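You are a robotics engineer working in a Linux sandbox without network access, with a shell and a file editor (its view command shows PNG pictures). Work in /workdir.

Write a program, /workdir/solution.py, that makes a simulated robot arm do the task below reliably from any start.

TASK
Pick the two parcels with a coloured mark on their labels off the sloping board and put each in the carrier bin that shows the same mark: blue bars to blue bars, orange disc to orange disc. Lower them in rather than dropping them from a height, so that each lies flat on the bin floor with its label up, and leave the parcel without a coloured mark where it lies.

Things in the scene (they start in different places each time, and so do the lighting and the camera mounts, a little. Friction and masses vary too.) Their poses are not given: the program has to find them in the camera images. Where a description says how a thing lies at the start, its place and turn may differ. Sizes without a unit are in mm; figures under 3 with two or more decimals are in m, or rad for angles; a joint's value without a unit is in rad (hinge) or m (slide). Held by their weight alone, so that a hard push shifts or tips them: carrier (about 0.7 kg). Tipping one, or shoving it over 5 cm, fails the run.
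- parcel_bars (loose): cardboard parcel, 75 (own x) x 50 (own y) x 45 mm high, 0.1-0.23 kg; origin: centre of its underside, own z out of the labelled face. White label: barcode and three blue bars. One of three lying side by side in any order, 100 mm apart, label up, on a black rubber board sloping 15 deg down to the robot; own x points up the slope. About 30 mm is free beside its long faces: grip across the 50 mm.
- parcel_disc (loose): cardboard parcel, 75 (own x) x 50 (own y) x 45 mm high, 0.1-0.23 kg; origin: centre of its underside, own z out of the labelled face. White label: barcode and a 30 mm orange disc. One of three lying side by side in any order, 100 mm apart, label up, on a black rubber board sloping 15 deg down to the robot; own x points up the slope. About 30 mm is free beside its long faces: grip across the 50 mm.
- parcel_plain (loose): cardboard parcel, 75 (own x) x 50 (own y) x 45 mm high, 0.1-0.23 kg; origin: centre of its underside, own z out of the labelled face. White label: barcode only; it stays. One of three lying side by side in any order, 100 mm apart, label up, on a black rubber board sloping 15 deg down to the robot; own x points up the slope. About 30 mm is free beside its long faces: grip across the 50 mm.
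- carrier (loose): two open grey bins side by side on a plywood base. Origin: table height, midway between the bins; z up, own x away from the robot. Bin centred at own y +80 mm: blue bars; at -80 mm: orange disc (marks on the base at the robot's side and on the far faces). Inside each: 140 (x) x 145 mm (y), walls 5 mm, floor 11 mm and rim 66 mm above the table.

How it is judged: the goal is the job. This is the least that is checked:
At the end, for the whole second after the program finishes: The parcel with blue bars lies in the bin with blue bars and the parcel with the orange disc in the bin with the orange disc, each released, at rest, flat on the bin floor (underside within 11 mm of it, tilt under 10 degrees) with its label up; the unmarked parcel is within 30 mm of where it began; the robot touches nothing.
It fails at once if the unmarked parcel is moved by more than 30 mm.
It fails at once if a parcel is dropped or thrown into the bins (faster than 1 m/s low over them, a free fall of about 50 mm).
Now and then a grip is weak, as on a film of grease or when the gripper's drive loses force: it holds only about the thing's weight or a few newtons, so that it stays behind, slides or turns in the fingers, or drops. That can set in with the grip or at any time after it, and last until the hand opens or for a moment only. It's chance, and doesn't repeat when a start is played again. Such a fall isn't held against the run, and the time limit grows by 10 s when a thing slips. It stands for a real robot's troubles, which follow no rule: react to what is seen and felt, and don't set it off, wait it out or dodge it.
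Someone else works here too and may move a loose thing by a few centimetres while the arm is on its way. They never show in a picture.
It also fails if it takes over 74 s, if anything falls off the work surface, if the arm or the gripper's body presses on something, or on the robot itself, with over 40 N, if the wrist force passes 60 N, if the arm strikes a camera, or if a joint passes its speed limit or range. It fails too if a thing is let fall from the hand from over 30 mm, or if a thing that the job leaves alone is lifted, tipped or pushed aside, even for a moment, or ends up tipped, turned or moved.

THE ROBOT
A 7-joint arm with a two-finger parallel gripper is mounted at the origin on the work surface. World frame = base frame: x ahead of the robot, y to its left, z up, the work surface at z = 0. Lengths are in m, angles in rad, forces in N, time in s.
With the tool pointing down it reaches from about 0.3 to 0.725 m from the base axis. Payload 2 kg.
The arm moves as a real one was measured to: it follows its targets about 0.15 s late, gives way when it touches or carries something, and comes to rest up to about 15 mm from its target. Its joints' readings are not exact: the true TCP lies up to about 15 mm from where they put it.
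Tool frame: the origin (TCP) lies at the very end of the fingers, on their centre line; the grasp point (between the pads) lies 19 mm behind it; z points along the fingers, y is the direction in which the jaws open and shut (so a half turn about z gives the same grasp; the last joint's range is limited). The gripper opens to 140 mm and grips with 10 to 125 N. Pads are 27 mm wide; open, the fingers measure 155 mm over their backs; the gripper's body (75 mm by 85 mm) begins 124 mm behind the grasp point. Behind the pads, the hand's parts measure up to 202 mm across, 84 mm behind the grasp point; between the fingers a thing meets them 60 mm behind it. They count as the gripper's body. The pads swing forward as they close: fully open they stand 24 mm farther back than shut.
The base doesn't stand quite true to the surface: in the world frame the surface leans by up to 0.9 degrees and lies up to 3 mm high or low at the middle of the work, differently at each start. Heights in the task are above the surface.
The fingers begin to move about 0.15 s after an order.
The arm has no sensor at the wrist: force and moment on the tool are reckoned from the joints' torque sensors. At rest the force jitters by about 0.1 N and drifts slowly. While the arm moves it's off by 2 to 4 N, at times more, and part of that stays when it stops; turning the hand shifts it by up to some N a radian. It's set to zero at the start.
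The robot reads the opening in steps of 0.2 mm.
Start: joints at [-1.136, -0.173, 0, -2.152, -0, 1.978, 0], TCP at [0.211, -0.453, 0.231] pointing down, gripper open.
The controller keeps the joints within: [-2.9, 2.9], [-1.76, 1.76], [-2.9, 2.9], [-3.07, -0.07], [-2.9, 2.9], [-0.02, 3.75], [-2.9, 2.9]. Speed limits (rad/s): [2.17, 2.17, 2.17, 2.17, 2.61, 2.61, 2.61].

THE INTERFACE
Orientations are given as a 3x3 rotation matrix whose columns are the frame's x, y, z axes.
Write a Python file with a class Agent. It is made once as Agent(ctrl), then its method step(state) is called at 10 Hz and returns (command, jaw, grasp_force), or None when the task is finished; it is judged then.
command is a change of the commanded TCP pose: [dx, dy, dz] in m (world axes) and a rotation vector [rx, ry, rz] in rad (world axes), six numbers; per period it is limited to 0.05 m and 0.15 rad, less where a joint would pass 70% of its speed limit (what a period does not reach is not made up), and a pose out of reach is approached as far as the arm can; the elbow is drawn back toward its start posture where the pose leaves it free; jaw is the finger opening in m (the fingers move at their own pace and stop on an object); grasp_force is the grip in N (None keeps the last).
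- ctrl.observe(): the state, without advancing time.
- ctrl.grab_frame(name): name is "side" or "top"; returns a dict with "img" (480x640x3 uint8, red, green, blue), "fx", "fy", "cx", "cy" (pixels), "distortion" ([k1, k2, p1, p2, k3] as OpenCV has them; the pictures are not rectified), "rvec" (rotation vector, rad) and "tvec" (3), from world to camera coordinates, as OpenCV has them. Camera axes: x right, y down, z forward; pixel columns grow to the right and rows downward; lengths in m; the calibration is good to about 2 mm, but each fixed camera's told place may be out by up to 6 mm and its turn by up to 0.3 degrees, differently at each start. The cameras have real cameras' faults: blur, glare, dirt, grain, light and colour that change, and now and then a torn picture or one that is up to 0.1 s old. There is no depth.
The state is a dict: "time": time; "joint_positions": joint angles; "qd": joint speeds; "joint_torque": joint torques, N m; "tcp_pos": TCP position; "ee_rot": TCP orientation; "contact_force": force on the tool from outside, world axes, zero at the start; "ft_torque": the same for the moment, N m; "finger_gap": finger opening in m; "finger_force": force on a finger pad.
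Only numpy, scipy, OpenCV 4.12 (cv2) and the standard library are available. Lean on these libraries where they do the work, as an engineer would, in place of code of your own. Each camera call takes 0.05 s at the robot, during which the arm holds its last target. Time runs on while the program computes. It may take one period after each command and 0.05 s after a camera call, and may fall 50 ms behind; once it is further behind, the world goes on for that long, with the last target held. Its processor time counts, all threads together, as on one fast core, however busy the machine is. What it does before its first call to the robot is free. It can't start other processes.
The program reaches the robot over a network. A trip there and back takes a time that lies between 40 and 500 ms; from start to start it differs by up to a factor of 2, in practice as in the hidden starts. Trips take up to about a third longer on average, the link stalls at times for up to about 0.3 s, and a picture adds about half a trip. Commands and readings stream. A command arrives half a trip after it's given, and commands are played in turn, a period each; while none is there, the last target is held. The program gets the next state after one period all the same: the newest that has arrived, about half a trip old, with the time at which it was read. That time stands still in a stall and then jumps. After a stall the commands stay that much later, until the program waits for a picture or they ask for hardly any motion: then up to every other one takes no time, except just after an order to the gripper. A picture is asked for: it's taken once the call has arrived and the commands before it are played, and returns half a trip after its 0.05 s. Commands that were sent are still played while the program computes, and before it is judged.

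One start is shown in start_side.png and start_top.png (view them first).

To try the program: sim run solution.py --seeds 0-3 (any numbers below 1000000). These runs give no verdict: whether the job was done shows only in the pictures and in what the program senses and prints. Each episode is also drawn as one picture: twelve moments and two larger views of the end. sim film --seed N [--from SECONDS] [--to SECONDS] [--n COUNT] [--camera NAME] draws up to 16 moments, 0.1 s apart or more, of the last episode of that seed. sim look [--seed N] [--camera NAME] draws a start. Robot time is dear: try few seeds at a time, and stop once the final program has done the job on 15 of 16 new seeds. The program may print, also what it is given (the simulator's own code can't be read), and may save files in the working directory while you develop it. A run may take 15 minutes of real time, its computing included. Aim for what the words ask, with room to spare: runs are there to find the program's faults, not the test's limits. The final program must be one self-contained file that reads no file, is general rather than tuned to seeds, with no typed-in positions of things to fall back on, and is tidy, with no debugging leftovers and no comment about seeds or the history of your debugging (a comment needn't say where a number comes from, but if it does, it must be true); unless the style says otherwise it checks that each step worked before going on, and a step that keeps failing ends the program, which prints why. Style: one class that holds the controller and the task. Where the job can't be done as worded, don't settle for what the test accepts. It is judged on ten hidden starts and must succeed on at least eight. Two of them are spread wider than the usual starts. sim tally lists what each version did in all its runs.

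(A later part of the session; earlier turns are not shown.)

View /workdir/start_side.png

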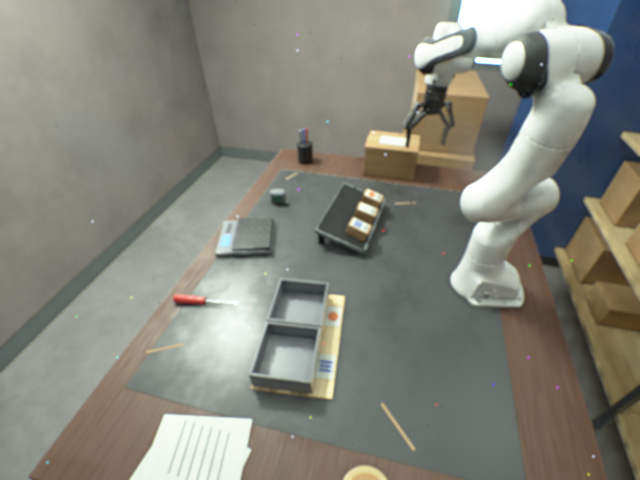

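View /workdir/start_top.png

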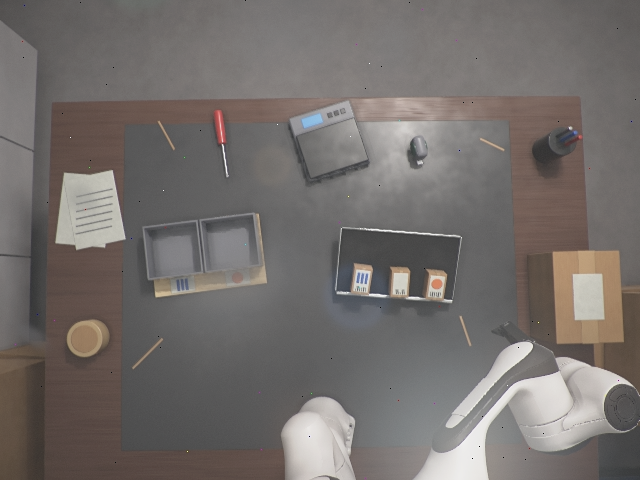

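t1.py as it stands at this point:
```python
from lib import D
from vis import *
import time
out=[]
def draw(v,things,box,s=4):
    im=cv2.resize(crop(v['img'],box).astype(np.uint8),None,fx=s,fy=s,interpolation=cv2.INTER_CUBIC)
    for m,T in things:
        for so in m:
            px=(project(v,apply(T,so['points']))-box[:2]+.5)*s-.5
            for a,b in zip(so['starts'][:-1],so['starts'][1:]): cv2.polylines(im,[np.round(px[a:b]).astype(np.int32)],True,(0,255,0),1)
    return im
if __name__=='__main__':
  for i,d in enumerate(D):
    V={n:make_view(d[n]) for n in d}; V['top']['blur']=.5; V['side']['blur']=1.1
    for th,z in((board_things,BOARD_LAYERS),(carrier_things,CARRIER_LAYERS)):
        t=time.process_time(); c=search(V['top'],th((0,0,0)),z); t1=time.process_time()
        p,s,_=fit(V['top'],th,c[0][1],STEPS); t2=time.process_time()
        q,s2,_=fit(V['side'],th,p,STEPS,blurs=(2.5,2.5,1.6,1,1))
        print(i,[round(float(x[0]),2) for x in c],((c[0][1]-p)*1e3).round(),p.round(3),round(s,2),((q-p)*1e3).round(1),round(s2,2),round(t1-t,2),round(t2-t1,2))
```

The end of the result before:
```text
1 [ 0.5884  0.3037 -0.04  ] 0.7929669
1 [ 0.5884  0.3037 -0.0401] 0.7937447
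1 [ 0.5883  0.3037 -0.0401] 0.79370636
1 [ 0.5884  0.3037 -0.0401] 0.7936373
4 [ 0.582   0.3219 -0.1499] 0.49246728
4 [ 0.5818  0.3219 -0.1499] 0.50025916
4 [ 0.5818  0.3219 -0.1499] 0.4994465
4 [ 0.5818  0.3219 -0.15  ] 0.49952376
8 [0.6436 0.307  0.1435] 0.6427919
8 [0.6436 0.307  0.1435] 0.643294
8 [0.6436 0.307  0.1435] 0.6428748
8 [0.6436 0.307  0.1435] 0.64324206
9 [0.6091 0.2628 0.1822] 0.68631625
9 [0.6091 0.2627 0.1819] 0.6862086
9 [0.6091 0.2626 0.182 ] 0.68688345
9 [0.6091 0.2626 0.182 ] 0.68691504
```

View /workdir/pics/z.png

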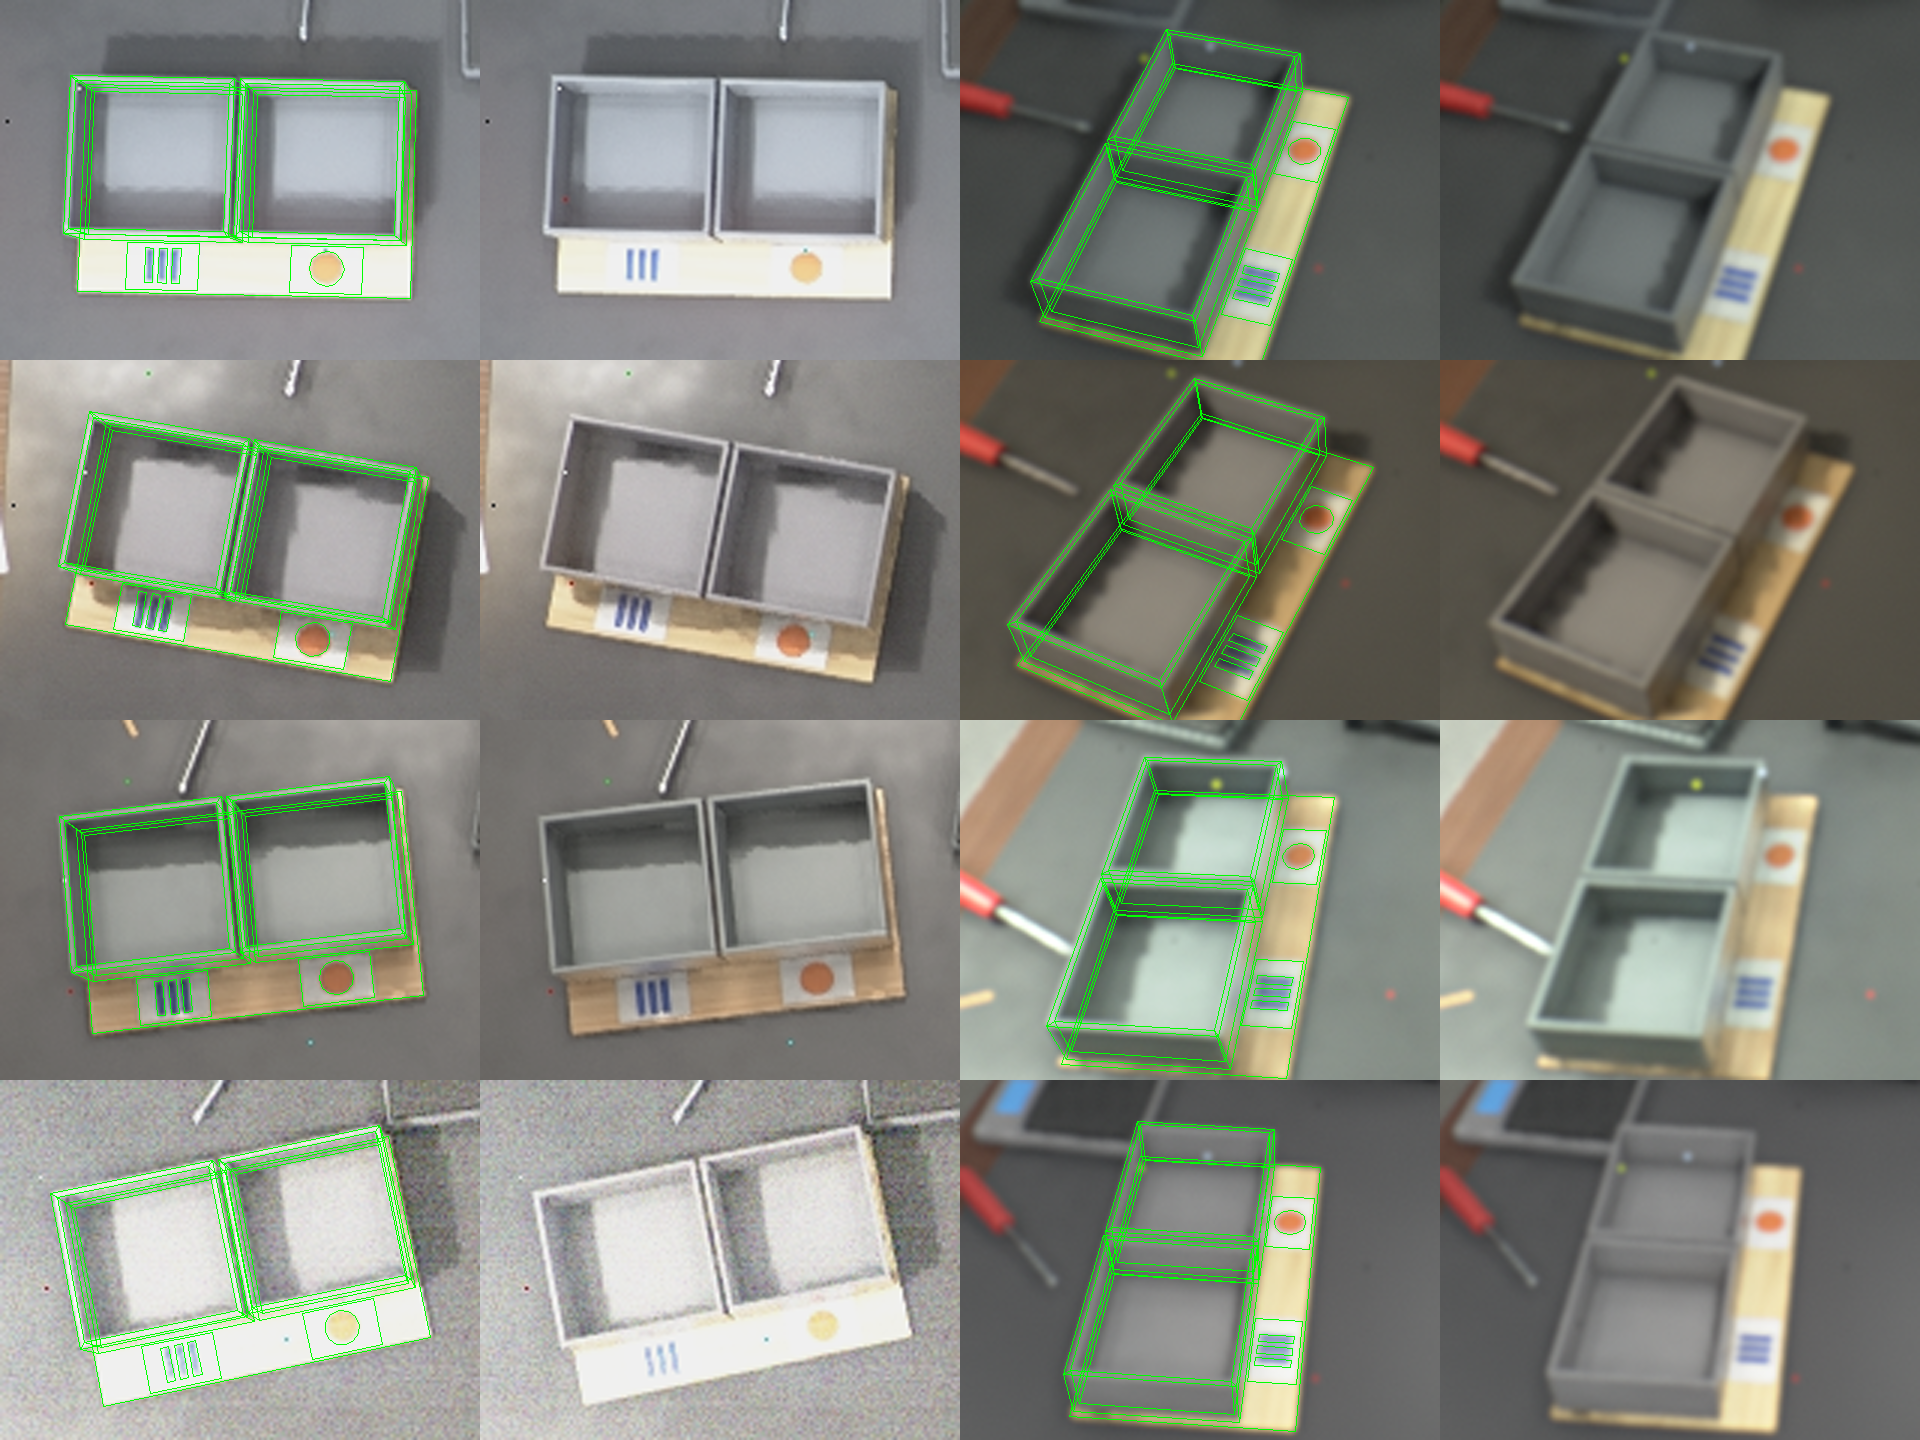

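```bash
cd /workdir; cat vis.py > exp.py; cat >> exp.py <<'E'
import pickle,time
FLIP=pose(rotvec=(np.pi,0,0))
class Agent:
    def __init__(s,c):
        s.c=c; s.g=s.run(); s.log=[]; s.pics=[]; s.jaw=.14; s.f=40
    def step(s,st):
        s.st=st
        d=next(s.g,None)
        if d is None:
            pickle.dump((s.log,s.pics),open('/workdir/data/e%d.pkl'%time.time_ns(),'wb')); return None
        s.log.append((st,s.cmd.copy(),s.jaw))
        return d,s.jaw,s.f
    def tcp(s):
        T=np.eye(4);T[:3,:3]=s.st['ee_rot'];T[:3,3]=s.st['tcp_pos'];return T
    def move(s,G,v=.35,w=.9):
        d=np.r_[G[:3,3]-s.cmd[:3,3],Rotation.from_matrix(G[:3,:3]@s.cmd[:3,:3].T).as_rotvec()]
        n=int(np.ceil(max(np.linalg.norm(d[:3])/v,np.linalg.norm(d[3:])/w)*10*1.5))+1
        u=np.linspace(0,1,n+1);u=u*u*(3-2*u)
        for k in np.diff(u):
            s.cmd[:3,3]+=k*d[:3];s.cmd[:3,:3]=pose(rotvec=k*d[3:])[:3,:3]@s.cmd[:3,:3]
            yield k*d
    def wait(s,n):
        for _ in range(n): yield np.zeros(6)
    def snap(s,tag,G):
        fr={n:[s.c.grab_frame(n)] for n in('top','side')}; s.st=s.c.observe(); s.pics.append((tag,fr,s.st,G))
        T=s.tcp();print(tag,round(s.st['time'],2),((T[:3,3]-G[:3,3])*1e3).round(1),np.degrees(Rotation.from_matrix(T[:3,:3]@G[:3,:3].T).as_rotvec()).round(1),s.st['contact_force'].round(1),s.st['finger_gap'],s.st['finger_force'])
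    def run(s):
        s.cmd=s.tcp()
        v=make_view([s.c.grab_frame('top')]);v['blur']=.5
        s.snap('start',s.cmd)
        p=fit(v,board_things,search(v,board_things((0,0,0)),BOARD_LAYERS)[0][1],STEPS)[0]
        c=fit(v,carrier_things,search(v,carrier_things((0,0,0)),CARRIER_LAYERS)[0][1],STEPS)[0]
        B=planar(p)@BOARD_TILT;P=B@slot(1)
        s.jaw=.092
        G=P@pose((0,0,.07))@FLIP
        yield from s.move(G@pose((0,0,-.06)));yield from s.move(G);yield from s.wait(12);s.snap('hover',G)
        G2=G.copy();G2[:3,3]+=G[:3,3]-s.tcp()[:3,3]
        yield from s.move(G2);yield from s.wait(10);s.snap('hover2',G)
        G3=G@pose(rotvec=(0,.4,0))
        yield from s.move(G3);yield from s.wait(10);s.snap('tilt',G3)
        yield from s.move(G2);yield from s.wait(5)
        yield from s.move(G2@pose((0,0,.075)),v=.08);yield from s.wait(10);s.snap('down',G@pose((0,0,.075)))
        s.jaw=0.03;yield from s.wait(15);s.snap('closed',G@pose((0,0,.075)))
        yield from s.move(G2@pose((0,0,-.03)),v=.15);yield from s.wait(10);s.snap('lifted',G@pose((0,0,-.03)))
        H=planar(c)@pose((0,.08,.14))@FLIP
        yield from s.move(H);yield from s.wait(10);s.snap('over',H)
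        yield from s.move(H@pose((0,0,.09)),v=.1)
        for k in range(30):
            yield from s.move(s.cmd@pose((0,0,.002)),v=1)
            if s.st['contact_force'][2]>12: break
        yield from s.wait(10);s.snap('placed',s.cmd.copy())
        s.jaw=.08;yield from s.wait(10)
        yield from s.move(H);yield from s.wait(5);s.snap('end',H)
E
sim run exp.py --seeds 7-8; ls data pics
```

```text
seed 7: ran (30.0 s, 0.26 s of it while the program computed)
  peaks (forces smoothed over 0.04 s; joint_speed as a share of its limit): {'wrist_N': 16.84, 'joint_speed': 0.66}
  printed:
    start 0.53 [ 0. -0.  0.] [-0. -0.  0.] [0.1 0.2 0.1] 0.14007 0.0
    hover 4.95 [-4.4  1.8 -3.3] [ 0.7  0.9 -0.6] [-3.2  1.9  1.4] 0.09193100000000001 0.0
    hover2 6.53 [0.1 0.1 1.9] [0.5 0.4 0.2] [-3.5  2.3  0.8] 0.09193100000000001 0.0
    tilt 8.71 [ 1.2  6.5 -1.9] [1.7 3.5 0.5] [-3.9  1.7  0.2] 0.09193100000000001 0.0
    down 13.15 [1.6 2.  5.4] [1.1 3.4 1.1] [-2.7  1.7  0.5] 0.09193100000000001 0.0
    closed 15.05 [2.5 0.8 6.4] [0.9 3.3 1.1] [-3.7  0.5 -0.1] 0.048139 40.04032098136577
    lifted 17.64 [ 9.5 -1.1  1. ] [0.2 1.9 1. ] [-3.   1.3 -2.1] 0.048139 39.85144117918708
    over 21.61 [ 6.1  0.4 -3.1] [-0.1  1.6 -0.2] [-3.8  1.7 -1. ] 0.048139 39.83462845559188
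    placed 26.18 [-1.1 -3.5 15.8] [-1.   3.5 -0.6] [-8.2 -1.8 15.2] 0.048139 41.30108882603665
    end 28.65 [ 5.5  0.  -1.1] [-0.2  1.8 -0.7] [-2.4  2.4  0.4] 0.080017 0.0
seed 8: ran (31.29 s, 0.32 s of it while the program computed)
  peaks (forces smoothed over 0.04 s; joint_speed as a share of its limit): {'wrist_N': 17.17, 'joint_speed': 0.5}; upsets: ['carrier was moved 16 mm at 20.3 s']
  printed:
    start 0.42 [-0.  0. -0.] [0. 0. 0.] [ 0.4 -0.1  0.1] 0.14007 0.0
    hover 6.09 [-2.4 -0.5  0.7] [-0.1  0.4  0.9] [8.7 0.6 0.5] 0.09193100000000001 0.0
    hover2 7.58 [-2.5 -1.9 -0.9] [-0.3  0.6  0.9] [9.4 1.4 0.2] 0.09193100000000001 0.0
    tilt 9.71 [-2.2 -0.9 -5.6] [-0.8  1.1  0.6] [7.2 3.4 1.4] 0.09193100000000001 0.0
    down 14.1 [-4.2 -3.1 -1.5] [-0.4  0.8  0.7] [ 9.4  2.9 -1.1] 0.09193100000000001 0.0
    closed 15.9 [-3.6 -2.3 -0.8] [-0.4  0.7  0.8] [7.3 1.  2.8] 0.0483 40.24280905723572
    lifted 18.44 [ 7.8 -0.8 -3.1] [-0.4 -1.2  0. ] [ 8.7  2.5 -1.2] 0.048139 42.75529146194458
    over 22.01 [ 2.4 -1.9 -4. ] [-0.6 -1.  -0.4] [ 6.2 -0.7 -0.8] 0.048139 42.75229632854462
    placed 27.5 [-5.3  1.  13.5] [ 0.7  1.  -0.3] [ 3.1  1.7 16.8] 0.048139 44.249226450920105
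    end 29.92 [ 3.1  2.  -1.8] [ 0.4 -0.9  0.2] [ 7.5 -0.5  0.3] 0.080017 0.0
seed 7 drawn, picture: /workdir/pics/film_14_7.png
seed 8 drawn, picture: /workdir/pics/film_14_8.png
2 run
data:
e1799219504082708328.pkl
e1799219506699164704.pkl
g1799219069667961335.pkl
g1799219070310495483.pkl
g1799219096706931065.pkl
g1799219099981384724.pkl
g1799219100102578434.pkl
g1799219101170992299.pkl
g1799219108934542281.pkl
g1799219113321206711.pkl
g1799219113843548868.pkl
g1799219116765518876.pkl
g1799219120273941803.pkl
g1799219123557675952.pkl

pics:
all_side.png
all_top.png
film_14_7.png
film_14_8.png
look_1.png
z.png
```

```bash
cd /workdir; cat > t3.py <<'E'
from t1 import *
import pickle,glob
E=[pickle.load(open(f,'rb')) for f in sorted(glob.glob('data/e*.pkl'))]
def tcp(st):
    T=np.eye(4);T[:3,:3]=st['ee_rot'];T[:3,3]=st['tcp_pos'];return T
if __name__=='__main__':
 rows=[]
 for log,pics in E:
  for n in('top','side'):
    r=[]
    for tag,fr,st,G in pics:
        if tag not in('hover2','tilt','closed','over'): continue
        v=make_view(fr[n]);T=tcp(st)
        c=project(v,apply(T,[[0,0,-.06]]))[0].astype(int);box=(c[0]-60,c[1]-60,120,120)
        im=draw(v,[],box,4)
        g=st['finger_gap']/2
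        for P in([0,g,0],[0,-g,0],[0,0,-.143]):
            cv2.circle(im,tuple(((project(v,apply(T,[P]))[0]-box[:2]+.5)*4).astype(int)),2,(0,255,0),-1)
        r.append(im)
    rows.append(np.hstack(r))
 cv2.imwrite('pics/z.png',np.vstack(rows)[...,::-1])
 for log,pics in E:
   for st,cmd,jaw in log[::1]:
     if 21.5<st['time']<27.6 or 13<st['time']<17.5: print(round(st['time'],2),(cmd[:3,3]*1e3).round(1),(st['tcp_pos']*1e3).round(1),st['contact_force'].round(1),jaw,round(st['finger_gap'],4),round(st['finger_force'],1))
E
python3 t3.py
```

View /workdir/pics/z.png

View /workdir/pics/film_14_8.png

```text
13.01 [465.  261.9  61. ] [457.8 257.8  60. ] [ 9.5  2.5 -0.1] 0.092 0.0919 0.0
13.11 [465.  261.9  61. ] [458.2 258.   60. ] [ 8.7  2.7 -0.6] 0.092 0.0919 0.0
13.17 [465.  261.9  61. ] [458.3 258.2  60.2] [ 9.   2.7 -0.5] 0.092 0.0919 0.0
13.31 [465.  261.9  61. ] [458.4 258.3  60.3] [ 9.4  2.7 -1.3] 0.092 0.0919 0.0
13.41 [465.  261.9  61. ] [458.4 258.3  60.3] [ 9.5  2.5 -1.2] 0.092 0.0919 0.0
13.52 [465.  261.9  61. ] [458.5 258.3  60.3] [ 9.4  2.3 -1.1] 0.092 0.0919 0.0
13.61 [465.  261.9  61. ] [458.4 258.3  60.3] [ 9.5  2.4 -1. ] 0.03 0.0919 0.0
14.19 [465.  261.9  61. ] [458.4 258.3  60.3] [ 9.4  2.8 -1.2] 0.03 0.0919 0.0
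14.3 [465.  261.9  61. ] [458.4 258.3  60.3] [ 9.4  2.8 -1. ] 0.03 0.0919 0.0
14.4 [465.  261.9  61. ] [458.5 258.3  60.3] [ 9.9  2.6 -1.4] 0.03 0.0779 0.0
14.49 [465.  261.9  61. ] [458.4 258.7  60.4] [ 9.   3.8 -0.2] 0.03 0.0551 0.3
14.6 [465.  261.9  61. ] [459.  259.4  61.4] [ 9.   3.2 -1.7] 0.03 0.0483 39.8
14.71 [465.  261.9  61. ] [459.  259.1  60.9] [6.6 1.4 3.4] 0.03 0.0483 40.3
14.75 [465.  261.9  61. ] [459.  259.1  60.9] [7.2 1.  2.9] 0.03 0.0483 40.3
14.89 [465.  261.9  61. ] [459.  259.1  61. ] [7.2 1.  2.7] 0.03 0.0483 40.3
14.99 [465.  261.9  61. ] [459.  259.1  60.9] [7.1 1.1 2.7] 0.03 0.0483 40.3
15.1 [465.  261.9  61. ] [459.  259.1  60.9] [7.2 1.  2.7] 0.03 0.0483 40.3
15.2 [465.  261.9  61. ] [459.  259.1  61. ] [7.2 1.  2.9] 0.03 0.0483 40.3
15.31 [465.  261.9  61. ] [459.  259.1  61. ] [7.1 1.  2.9] 0.03 0.0483 40.3
15.4 [465.  261.9  61. ] [459.  259.1  61. ] [7.1 1.  2.8] 0.03 0.0483 40.2
15.49 [465.  261.9  61. ] [459.  259.1  61. ] [7.2 1.  2.8] 0.03 0.0483 40.2
15.6 [464.5 261.8  63. ] [459.  259.1  61. ] [7.2 1.  2.7] 0.03 0.0483 40.2
16.02 [463.1 261.3  68.6] [459.  259.   60.9] [ 9.8  2.7 -0.9] 0.03 0.0496 10.1
16.12 [461.  260.5  76.9] [459.  259.   60.9] [ 9.7  2.1 -1. ] 0.03 0.0497 7.4
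16.22 [458.3 259.6  87.3] [459.1 259.1  61. ] [ 8.7  1.2 -1.4] 0.03 0.0497 7.3
16.32 [455.3 258.5  99.2] [460.  259.6  62.2] [ 7.8  0.6 -1.8] 0.03 0.0497 7.2
16.41 [452.2 257.4 111.8] [462.2 261.1  66.9] [ 9.3  2.2 -2.3] 0.03 0.0481 42.7
16.52 [449.  256.2 124.3] [464.4 263.   77.2] [ 9.4  2.2 -1.4] 0.03 0.0481 42.7
16.62 [446.  255.1 136.2] [463.7 262.3  89.4] [ 9.6  4.  -1.3] 0.03 0.0481 42.8
16.7 [443.4 254.2 146.6] [462.1 260.9 101. ] [9.7 2.4 0.4] 0.03 0.0481 42.8
16.8 [441.3 253.4 155. ] [459.3 259.  115.3] [ 8.1  1.9 -0.4] 0.03 0.0481 42.8
16.91 [439.9 252.9 160.5] [455.6 257.1 129.7] [ 8.4  1.5 -1.3] 0.03 0.0481 42.8
17.01 [439.4 252.8 162.5] [452.1 255.5 141. ] [ 8.7  1.8 -0.8] 0.03 0.0481 42.8
17.11 [439.4 252.8 162.5] [449.1 254.  150. ] [ 9.2  2.5 -0.4] 0.03 0.0481 42.8
17.22 [439.4 252.8 162.5] [446.7 252.8 156.9] [ 7.7  2.3 -0.8] 0.03 0.0481 42.8
17.32 [439.4 252.8 162.5] [445.5 252.1 159.9] [ 8.9  2.  -0.7] 0.03 0.0481 42.8
17.41 [439.4 252.8 162.5] [445.1 251.8 160.3] [ 9.4  2.1 -1.9] 0.03 0.0481 42.8
21.52 [ 540.9 -192.8  138.9] [ 542.7 -195.6  136.2] [ 7.6  0.7 -2.7] 0.03 0.0481 42.8
22.11 [ 540.9 -192.8  135.6] [ 543.3 -194.7  136. ] [ 5.8 -0.8 -0.7] 0.03 0.0481 42.8
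22.21 [ 540.9 -192.8  130.6] [ 543.4 -194.6  136. ] [ 5.7 -1.2 -0.5] 0.03 0.0481 42.8
22.3 [ 540.9 -192.8  124.2] [ 543.4 -194.3  135.9] [ 5.6 -0.3 -0.8] 0.03 0.0481 42.8
22.4 [ 540.9 -192.8  116.7] [ 543.2 -194.   134.9] [ 7.2  0.5 -1.4] 0.03 0.0481 42.8
22.5 [ 540.9 -192.8  108.3] [ 542.  -193.8  131.6] [ 7.8  0.2 -0.8] 0.03 0.0481 42.8
22.61 [ 540.9 -192.8   99.5] [ 539.5 -193.3  125. ] [ 7.1 -0.2  0.6] 0.03 0.0481 42.8
22.71 [ 540.9 -192.8   90.5] [ 536.2 -192.6  117.3] [ 7.5  1.7 -2.7] 0.03 0.0481 42.8
22.81 [ 540.9 -192.8   81.7] [ 534.6 -192.4  109.3] [ 7.7 -0.7  0.5] 0.03 0.0481 42.8
22.91 [ 540.9 -192.8   73.3] [ 534.3 -192.6  100.5] [ 7.   0.2 -0.3] 0.03 0.0481 42.8
23.0 [ 540.9 -192.8   65.8] [ 534.  -192.9   92.1] [ 6.1  1.2 -0.6] 0.03 0.0481 42.8
23.11 [ 540.9 -192.8   59.4] [ 533.8 -193.2   82.2] [ 8.   1.8 -1.4] 0.03 0.0481 42.8
23.2 [ 540.9 -192.8   54.4] [ 533.8 -193.4   74.3] [ 8.5  0.8 -1.5] 0.03 0.0481 42.8
23.3 [ 540.9 -192.8   51.1] [ 533.8 -193.7   66.6] [ 6.3  0.5 -1.7] 0.03 0.0481 42.8
23.4 [ 540.9 -192.8   50. ] [ 533.9 -193.8   59.9] [ 6.1  1.  -2. ] 0.03 0.0481 42.8
23.51 [ 540.9 -192.8   49. ] [ 534.1 -194.    54.2] [ 7.5  0.1 -2.1] 0.03 0.0481 42.8
23.6 [ 540.9 -192.8   48. ] [ 534.4 -194.    50.9] [ 6.8  1.  -1.7] 0.03 0.0481 42.8
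23.71 [ 540.9 -192.8   47. ] [ 534.8 -193.9   49.1] [ 6.3  0.6 -1.3] 0.03 0.0481 42.8
23.81 [ 540.9 -192.8   46. ] [ 535.1 -193.8   48.8] [ 6.3  1.  -0.8] 0.03 0.0481 42.8
23.91 [ 540.9 -192.8   45. ] [ 535.3 -193.5   48.5] [ 6.7  0.5 -0.6] 0.03 0.0481 42.8
23.99 [ 540.9 -192.8   44. ] [ 535.2 -193.3   47.9] [ 6.4 -0.7 -0.8] 0.03 0.0481 42.8
24.1 [ 540.9 -192.8   43. ] [ 535.1 -193.    46.7] [ 9.1  0.4 -0.9] 0.03 0.0481 42.8
24.2 [ 540.9 -192.8   42. ] [ 535.2 -192.8   45.6] [ 6.1  0.2 -1.4] 0.03 0.0481 42.8
24.3 [ 540.9 -192.8   41. ] [ 535.3 -192.7   44.5] [ 7.1  1.  -1.4] 0.03 0.0481 42.8
24.41 [ 540.9 -192.8   40. ] [ 535.5 -192.5   43.4] [ 7.1  0.3 -1.9] 0.03 0.0481 42.8
24.5 [ 540.9 -192.8   39. ] [ 535.5 -192.4   42.5] [ 7.8  0.6 -0.3] 0.03 0.0481 42.8
24.6 [ 540.9 -192.8   38. ] [ 535.6 -192.2   41.5] [7.7 0.2 0.3] 0.03 0.0481 42.8
24.7 [ 540.9 -192.8   37. ] [ 535.7 -192.    40.5] [ 6.8 -0.1 -0.7] 0.03 0.0481 42.8
24.8 [ 540.9 -192.8   36. ] [ 535.7 -191.9   39.5] [ 7.1  0.  -0.6] 0.03 0.0481 42.8
24.9 [ 540.9 -192.8   35. ] [ 535.8 -191.7   38.5] [ 8.1  0.2 -1.1] 0.03 0.0481 42.8
24.99 [ 540.9 -192.8   34. ] [ 535.8 -191.7   37.9] [7.7 2.2 1.8] 0.03 0.0481 42.9
25.1 [ 540.9 -192.8   33. ] [ 535.8 -191.7   37.9] [7.1 1.6 2.7] 0.03 0.0481 43.1
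25.19 [ 540.9 -192.8   32. ] [ 535.8 -191.7   37.8] [6.8 1.5 3.9] 0.03 0.0481 43.2
25.29 [ 540.9 -192.8   31. ] [ 535.8 -191.7   37.8] [6.7 1.4 5. ] 0.03 0.0481 43.2
25.41 [ 540.9 -192.8   30. ] [ 535.8 -191.7   37.8] [5.9 1.  6.1] 0.03 0.0481 43.3
25.5 [ 540.9 -192.8   29. ] [ 535.8 -191.7   37.8] [5.6 1.4 7. ] 0.03 0.0481 43.4
25.61 [ 540.9 -192.8   28. ] [ 535.8 -191.7   37.7] [5.1 0.9 8. ] 0.03 0.0481 43.5
25.71 [ 540.9 -192.8   27. ] [ 535.8 -191.7   37.7] [5.  0.8 9. ] 0.03 0.0481 43.6
25.81 [ 540.9 -192.8   26. ] [ 535.8 -191.7   37.7] [4.5 1.1 9.8] 0.03 0.0481 43.7
25.9 [ 540.9 -192.8   25. ] [ 535.8 -191.7   37.7] [ 4.5  1.1 10.4] 0.03 0.0481 43.7
26.01 [ 540.9 -192.8   24. ] [ 535.7 -191.7   37.6] [ 4.1  0.9 12.1] 0.03 0.0481 43.8
26.06 [ 540.9 -192.8   24. ] [ 535.7 -191.7   37.6] [ 3.8  0.8 12.7] 0.03 0.0481 43.9
26.06 [ 540.9 -192.8   24. ] [ 535.7 -191.7   37.6] [ 3.8  0.8 12.7] 0.03 0.0481 43.9
26.3 [ 540.9 -192.8   24. ] [ 535.7 -191.7   37.5] [ 3.6  1.2 15. ] 0.03 0.0481 44.1
26.41 [ 540.9 -192.8   24. ] [ 535.7 -191.7   37.5] [ 3.8  1.3 15.5] 0.03 0.0481 44.1
26.51 [ 540.9 -192.8   24. ] [ 535.7 -191.7   37.5] [ 3.8  1.4 15.9] 0.03 0.0481 44.2
26.6 [ 540.9 -192.8   24. ] [ 535.7 -191.7   37.5] [ 3.6  1.3 16. ] 0.03 0.0481 44.2
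26.69 [ 540.9 -192.8   24. ] [ 535.6 -191.7   37.5] [ 3.4  1.3 16.7] 0.03 0.0481 44.2
26.81 [ 540.9 -192.8   24. ] [ 535.6 -191.7   37.5] [ 3.   1.7 16.7] 0.03 0.0481 44.2
26.89 [ 540.9 -192.8   24. ] [ 535.6 -191.7   37.5] [ 3.2  1.7 16.8] 0.03 0.0481 44.2
27.0 [ 540.9 -192.8   24. ] [ 535.6 -191.7   37.5] [ 3.   1.6 16.7] 0.03 0.0481 44.2
27.1 [ 540.9 -192.8   24. ] [ 535.6 -191.8   37.5] [ 2.8  1.4 16.8] 0.08 0.0481 44.2
13.25 [ 434.2 -140.2   65.1] [ 431.4 -136.4   67.2] [-2.5  1.6  0.6] 0.03 0.0919 0.0
13.34 [ 434.2 -140.2   65.1] [ 431.3 -136.4   67.2] [-2.5  1.5  0.6] 0.03 0.0919 0.0
13.45 [ 434.2 -140.2   65.1] [ 431.3 -136.5   67.2] [-2.3  1.5  0.8] 0.03 0.08 0.0
13.55 [ 434.2 -140.2   65.1] [ 431.8 -137.3   67.5] [-3.2  0.2  1.1] 0.03 0.0551 0.9
13.65 [ 434.2 -140.2   65.1] [ 432.4 -137.9   68.4] [-3.9  1.5 -0.4] 0.03 0.0481 39.8
13.74 [ 434.2 -140.2   65.1] [ 432.3 -137.7   68.1] [-5.6  1.6  4.1] 0.03 0.0481 40.4
13.85 [ 434.2 -140.2   65.1] [ 432.3 -137.7   68.2] [-4.1  1.3  1.5] 0.03 0.0481 40.1
13.96 [ 434.2 -140.2   65.1] [ 432.2 -137.7   68.2] [-3.7  1.   0.4] 0.03 0.0481 40.1
14.05 [ 434.2 -140.2   65.1] [ 432.2 -137.7   68.2] [-3.3  1.1  0.2] 0.03 0.0481 40.0
14.15 [ 434.2 -140.2   65.1] [ 432.2 -137.7   68.2] [-3.4  1.   0.2] 0.03 0.0481 40.0
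14.25 [ 434.2 -140.2   65.1] [ 432.2 -137.7   68.2] [-3.6  0.9  0.3] 0.03 0.0481 40.0
14.34 [ 434.2 -140.2   65.1] [ 432.2 -137.7   68.2] [-3.5  0.8  0.3] 0.03 0.0481 40.0
14.45 [ 434.2 -140.2   65.1] [ 432.3 -137.7   68.2] [-3.6  0.8  0.1] 0.03 0.0481 40.0
14.55 [ 434.2 -140.2   65.1] [ 432.3 -137.7   68.2] [-3.6  0.8  0.2] 0.03 0.0481 40.0
14.64 [ 433.6 -140.2   67.1] [ 432.3 -137.7   68.2] [-3.8  0.8 -0. ] 0.03 0.0481 40.0
15.15 [ 432.2 -140.3   72.6] [ 432.3 -137.7   68.2] [-3.6  0.5 -0.1] 0.03 0.0481 40.0
15.22 [ 429.9 -140.3   81. ] [ 432.3 -137.7   68.2] [-3.6  0.5 -0.1] 0.03 0.0481 40.0
15.35 [ 427.1 -140.3   91.4] [ 432.2 -137.7   68.2] [-3.3  0.5 -0.1] 0.03 0.0481 40.0
15.43 [ 424.  -140.4  103.3] [ 432.2 -137.8   68.2] [-4.1  1.4 -2.3] 0.03 0.0481 39.9
15.55 [ 420.6 -140.4  115.8] [ 432.9 -139.4   70.3] [-3.8  1.6 -1.3] 0.03 0.0481 39.9
15.65 [ 417.2 -140.5  128.4] [ 434.9 -141.9   77.2] [-3.5 -0.3 -2.7] 0.03 0.0481 39.9
15.75 [ 414.1 -140.5  140.2] [ 434.2 -142.4   87.8] [-3.8  1.7 -3. ] 0.03 0.0481 39.8
15.85 [ 411.3 -140.5  150.7] [ 432.  -141.8  101.3] [-4.5  3.  -0.4] 0.03 0.0481 39.8
15.95 [ 409.  -140.6  159. ] [ 428.9 -140.9  115.8] [-3.4  0.2 -1.7] 0.03 0.0481 39.8
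16.03 [ 407.5 -140.6  164.5] [ 425.9 -140.1  127.3] [-4.   1.6 -1.6] 0.03 0.0481 39.8
16.13 [ 407.  -140.6  166.5] [ 422.3 -139.2  139.7] [-3.8  2.6 -2. ] 0.03 0.0481 39.8
16.25 [ 407.  -140.6  166.5] [ 418.7 -138.5  151.5] [-4.5  2.2 -1.3] 0.03 0.0481 39.9
16.35 [ 407.  -140.6  166.5] [ 416.2 -138.   159. ] [-3.8 -0.3 -0.9] 0.03 0.0481 39.9
16.45 [ 407.  -140.6  166.5] [ 414.5 -137.8  163.2] [-3.2  1.8 -1.5] 0.03 0.0481 39.9
16.55 [ 407.  -140.6  166.5] [ 413.5 -137.8  164.5] [-4.2  2.6 -1.9] 0.03 0.0481 39.9
16.65 [ 407.  -140.6  166.5] [ 413.1 -138.   164.3] [-4.3  1.6 -2.3] 0.03 0.0481 39.9
16.75 [ 407.  -140.6  166.5] [ 412.9 -138.2  164.3] [-3.6  1.7 -2.5] 0.03 0.0481 39.9
16.84 [ 407.  -140.6  166.5] [ 412.8 -138.4  164.2] [-3.2  1.2 -2.5] 0.03 0.0481 39.9
16.95 [ 407.  -140.6  166.5] [ 412.7 -138.7  164.2] [-3.5  0.8 -2.6] 0.03 0.0481 39.9
17.05 [ 407.  -140.6  166.5] [ 412.6 -138.9  164.2] [-3.3  0.8 -2.8] 0.03 0.0481 39.9
17.15 [ 407.  -140.6  166.5] [ 412.5 -139.1  164.2] [-3.7  0.7 -2.9] 0.03 0.0481 39.9
17.25 [ 408.  -138.3  166.4] [ 412.4 -139.4  164.2] [-3.   1.  -2.2] 0.03 0.0481 39.9
21.7 [632.2 386.2 135.6] [638.3 386.6 136.9] [-3.9  1.8 -1.1] 0.03 0.0481 39.8
21.81 [632.2 386.2 130.6] [638.4 386.5 136.9] [-3.6  1.6 -1. ] 0.03 0.0481 39.8
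21.9 [632.2 386.2 124.2] [638.4 386.4 136.8] [-2.9  1.5 -1.2] 0.03 0.0481 39.8
22.01 [632.2 386.2 116.7] [638.2 386.2 136.1] [-2.8  1.8 -1. ] 0.03 0.0481 39.8
22.02 [632.2 386.2 108.3] [638.2 386.1 135.8] [-2.8  1.4 -1.1] 0.03 0.0481 39.8
22.2 [632.2 386.2  99.5] [636.3 385.3 128.8] [-4.2  3.7 -0.1] 0.03 0.0481 39.8
22.31 [632.2 386.2  90.5] [634.8 384.5 122.9] [-3.4  1.4 -1.2] 0.03 0.0481 39.8
22.38 [632.2 386.2  81.7] [633.9 384.  119.8] [-3.2  1.6 -0.4] 0.03 0.0481 39.8
22.5 [632.2 386.2  73.3] [632.  382.9 113. ] [-2.6  2.1  0.1] 0.03 0.0481 39.9
22.61 [632.2 386.2  65.8] [631.4 382.6 103.5] [-1.8  1.  -0.5] 0.03 0.0481 39.9
22.7 [632.2 386.2  59.4] [631.4 382.7  94.2] [-2.1  1.7 -1.5] 0.03 0.0481 39.8
22.81 [632.2 386.2  54.4] [631.4 382.8  83.7] [-3.6  1.9 -1.7] 0.03 0.0481 39.8
22.91 [632.2 386.2  51.1] [631.5 382.8  75.1] [-3.5  0.4 -0.5] 0.03 0.0481 39.8
23.01 [632.2 386.2  50. ] [631.5 382.7  67.5] [-2.6  2.  -1.1] 0.03 0.0481 39.8
23.06 [632.2 386.2  49. ] [631.4 382.7  64.1] [-3.8  1.7 -1. ] 0.03 0.0481 39.8
23.19 [632.2 386.2  48. ] [631.4 382.7  56.2] [-3.2  2.  -2.1] 0.03 0.0481 39.8
23.31 [632.2 386.2  47. ] [631.5 382.7  51.5] [-3.4  0.2 -2.1] 0.03 0.0481 39.8
23.41 [632.2 386.2  46. ] [631.6 382.8  50.7] [-5.2  1.6  0.6] 0.03 0.0481 40.1
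23.5 [632.2 386.2  45. ] [631.6 382.8  50.7] [-6.   1.   1.2] 0.03 0.0481 40.2
23.61 [632.2 386.2  44. ] [631.5 382.8  50.5] [-5.9  1.2  2. ] 0.03 0.0481 40.3
23.71 [632.2 386.2  43. ] [631.5 382.8  50.5] [-5.6  0.7  3.3] 0.03 0.0481 40.4
23.81 [632.2 386.2  42. ] [631.4 382.8  50.4] [-5.6  0.6  4.6] 0.03 0.0481 40.5
23.91 [632.2 386.2  41. ] [631.4 382.8  50.3] [-5.9  0.4  5.3] 0.03 0.0481 40.6
24.01 [632.2 386.2  40. ] [631.3 382.8  50.3] [-6.4  0.2  5.9] 0.03 0.0481 40.6
24.11 [632.2 386.2  39. ] [631.3 382.7  50.2] [-6.6  0.1  6.7] 0.03 0.0481 40.7
24.19 [632.2 386.2  38. ] [631.3 382.7  50.2] [-6.4  0.1  7.5] 0.03 0.0481 40.8
24.3 [632.2 386.2  37. ] [631.3 382.7  50.1] [-6.9  0.   8.7] 0.03 0.0481 40.8
24.38 [632.2 386.2  36. ] [631.2 382.7  50.1] [-7.1 -0.2  8.9] 0.03 0.0481 40.9
24.51 [632.2 386.2  35. ] [631.2 382.7  50. ] [-7.4 -0.8 10. ] 0.03 0.0481 41.0
24.61 [632.2 386.2  34. ] [631.2 382.7  50. ] [-7.7 -0.7 10.8] 0.03 0.0481 41.0
24.71 [632.2 386.2  34. ] [631.2 382.7  49.9] [-8.  -1.2 12. ] 0.03 0.0481 41.1
24.81 [632.2 386.2  34. ] [631.1 382.7  49.9] [-7.9 -1.2 12.8] 0.03 0.0481 41.2
24.89 [632.2 386.2  34. ] [631.1 382.7  49.9] [-7.8 -1.5 13.4] 0.03 0.0481 41.2
24.98 [632.2 386.2  34. ] [631.1 382.7  49.8] [-7.8 -1.7 14.4] 0.03 0.0481 41.3
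25.12 [632.2 386.2  34. ] [631.1 382.7  49.8] [-8.1 -1.9 15. ] 0.03 0.0481 41.3
25.2 [632.2 386.2  34. ] [631.1 382.7  49.8] [-8.  -1.8 14.9] 0.03 0.0481 41.3
25.31 [632.2 386.2  34. ] [631.1 382.7  49.8] [-8.1 -1.8 15.1] 0.03 0.0481 41.3
25.41 [632.2 386.2  34. ] [631.1 382.7  49.8] [-8.  -1.8 15.2] 0.03 0.0481 41.3
25.5 [632.2 386.2  34. ] [631.1 382.7  49.8] [-8.  -1.8 15.3] 0.03 0.0481 41.3
25.61 [632.2 386.2  34. ] [631.1 382.7  49.8] [-8.  -1.9 15.3] 0.03 0.0481 41.3
25.71 [632.2 386.2  34. ] [631.1 382.7  49.8] [-8.1 -1.8 15.3] 0.08 0.0481 41.3
26.26 [632.2 386.2  34. ] [631.1 382.7  49.8] [-8.3 -1.8 15.1] 0.08 0.0481 41.3
26.37 [632.2 386.2  34. ] [631.1 382.7  49.8] [-8.3 -1.7 15.3] 0.08 0.0481 41.3
26.48 [632.2 386.2  34. ] [631.2 382.7  48.8] [-3.   1.9  3.1] 0.08 0.056 0.0
26.57 [632.2 386.2  34. ] [630.9 382.7  40.5] [-1.9  1.3 -0.4] 0.08 0.0781 0.0
26.68 [632.2 386.2  34. ] [630.8 382.9  33.1] [-1.7  0.3 -2.2] 0.08 0.08 0.0
26.77 [632.2 386.2  34. ] [631.5 383.1  32.3] [-2.2  2.3  0.3] 0.08 0.08 0.0
26.88 [632.2 386.2  34. ] [632.  383.4  32.4] [-2.   1.8 -0.4] 0.08 0.08 0.0
26.98 [632.2 386.2  34. ] [632.1 383.4  32.4] [-2.3  1.4 -0.5] 0.08 0.08 0.0
27.07 [632.2 386.2  34. ] [632.2 383.4  32.4] [-2.3  1.6 -0.3] 0.08 0.08 0.0
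27.17 [632.2 386.2  41.9] [632.1 383.5  32.4] [-2.5  1.8 -0. ] 0.08 0.08 0.0
27.25 [632.2 386.2  61.5] [632.1 383.5  32.4] [-2.3  1.4 -0.2] 0.08 0.08 0.0
27.38 [632.2 386.2  87. ] [632.1 383.5  32.4] [-2.1  1.3 -0.3] 0.08 0.08 0.0
27.48 [632.2 386.2 112.5] [633.  383.9  34. ] [-3.5  1.5 -1.3] 0.08 0.08 0.0
27.57 [632.2 386.2 132.1] [638.  386.8  43.7] [-4.4 -0.2 -1.5] 0.08 0.08 0.0
```

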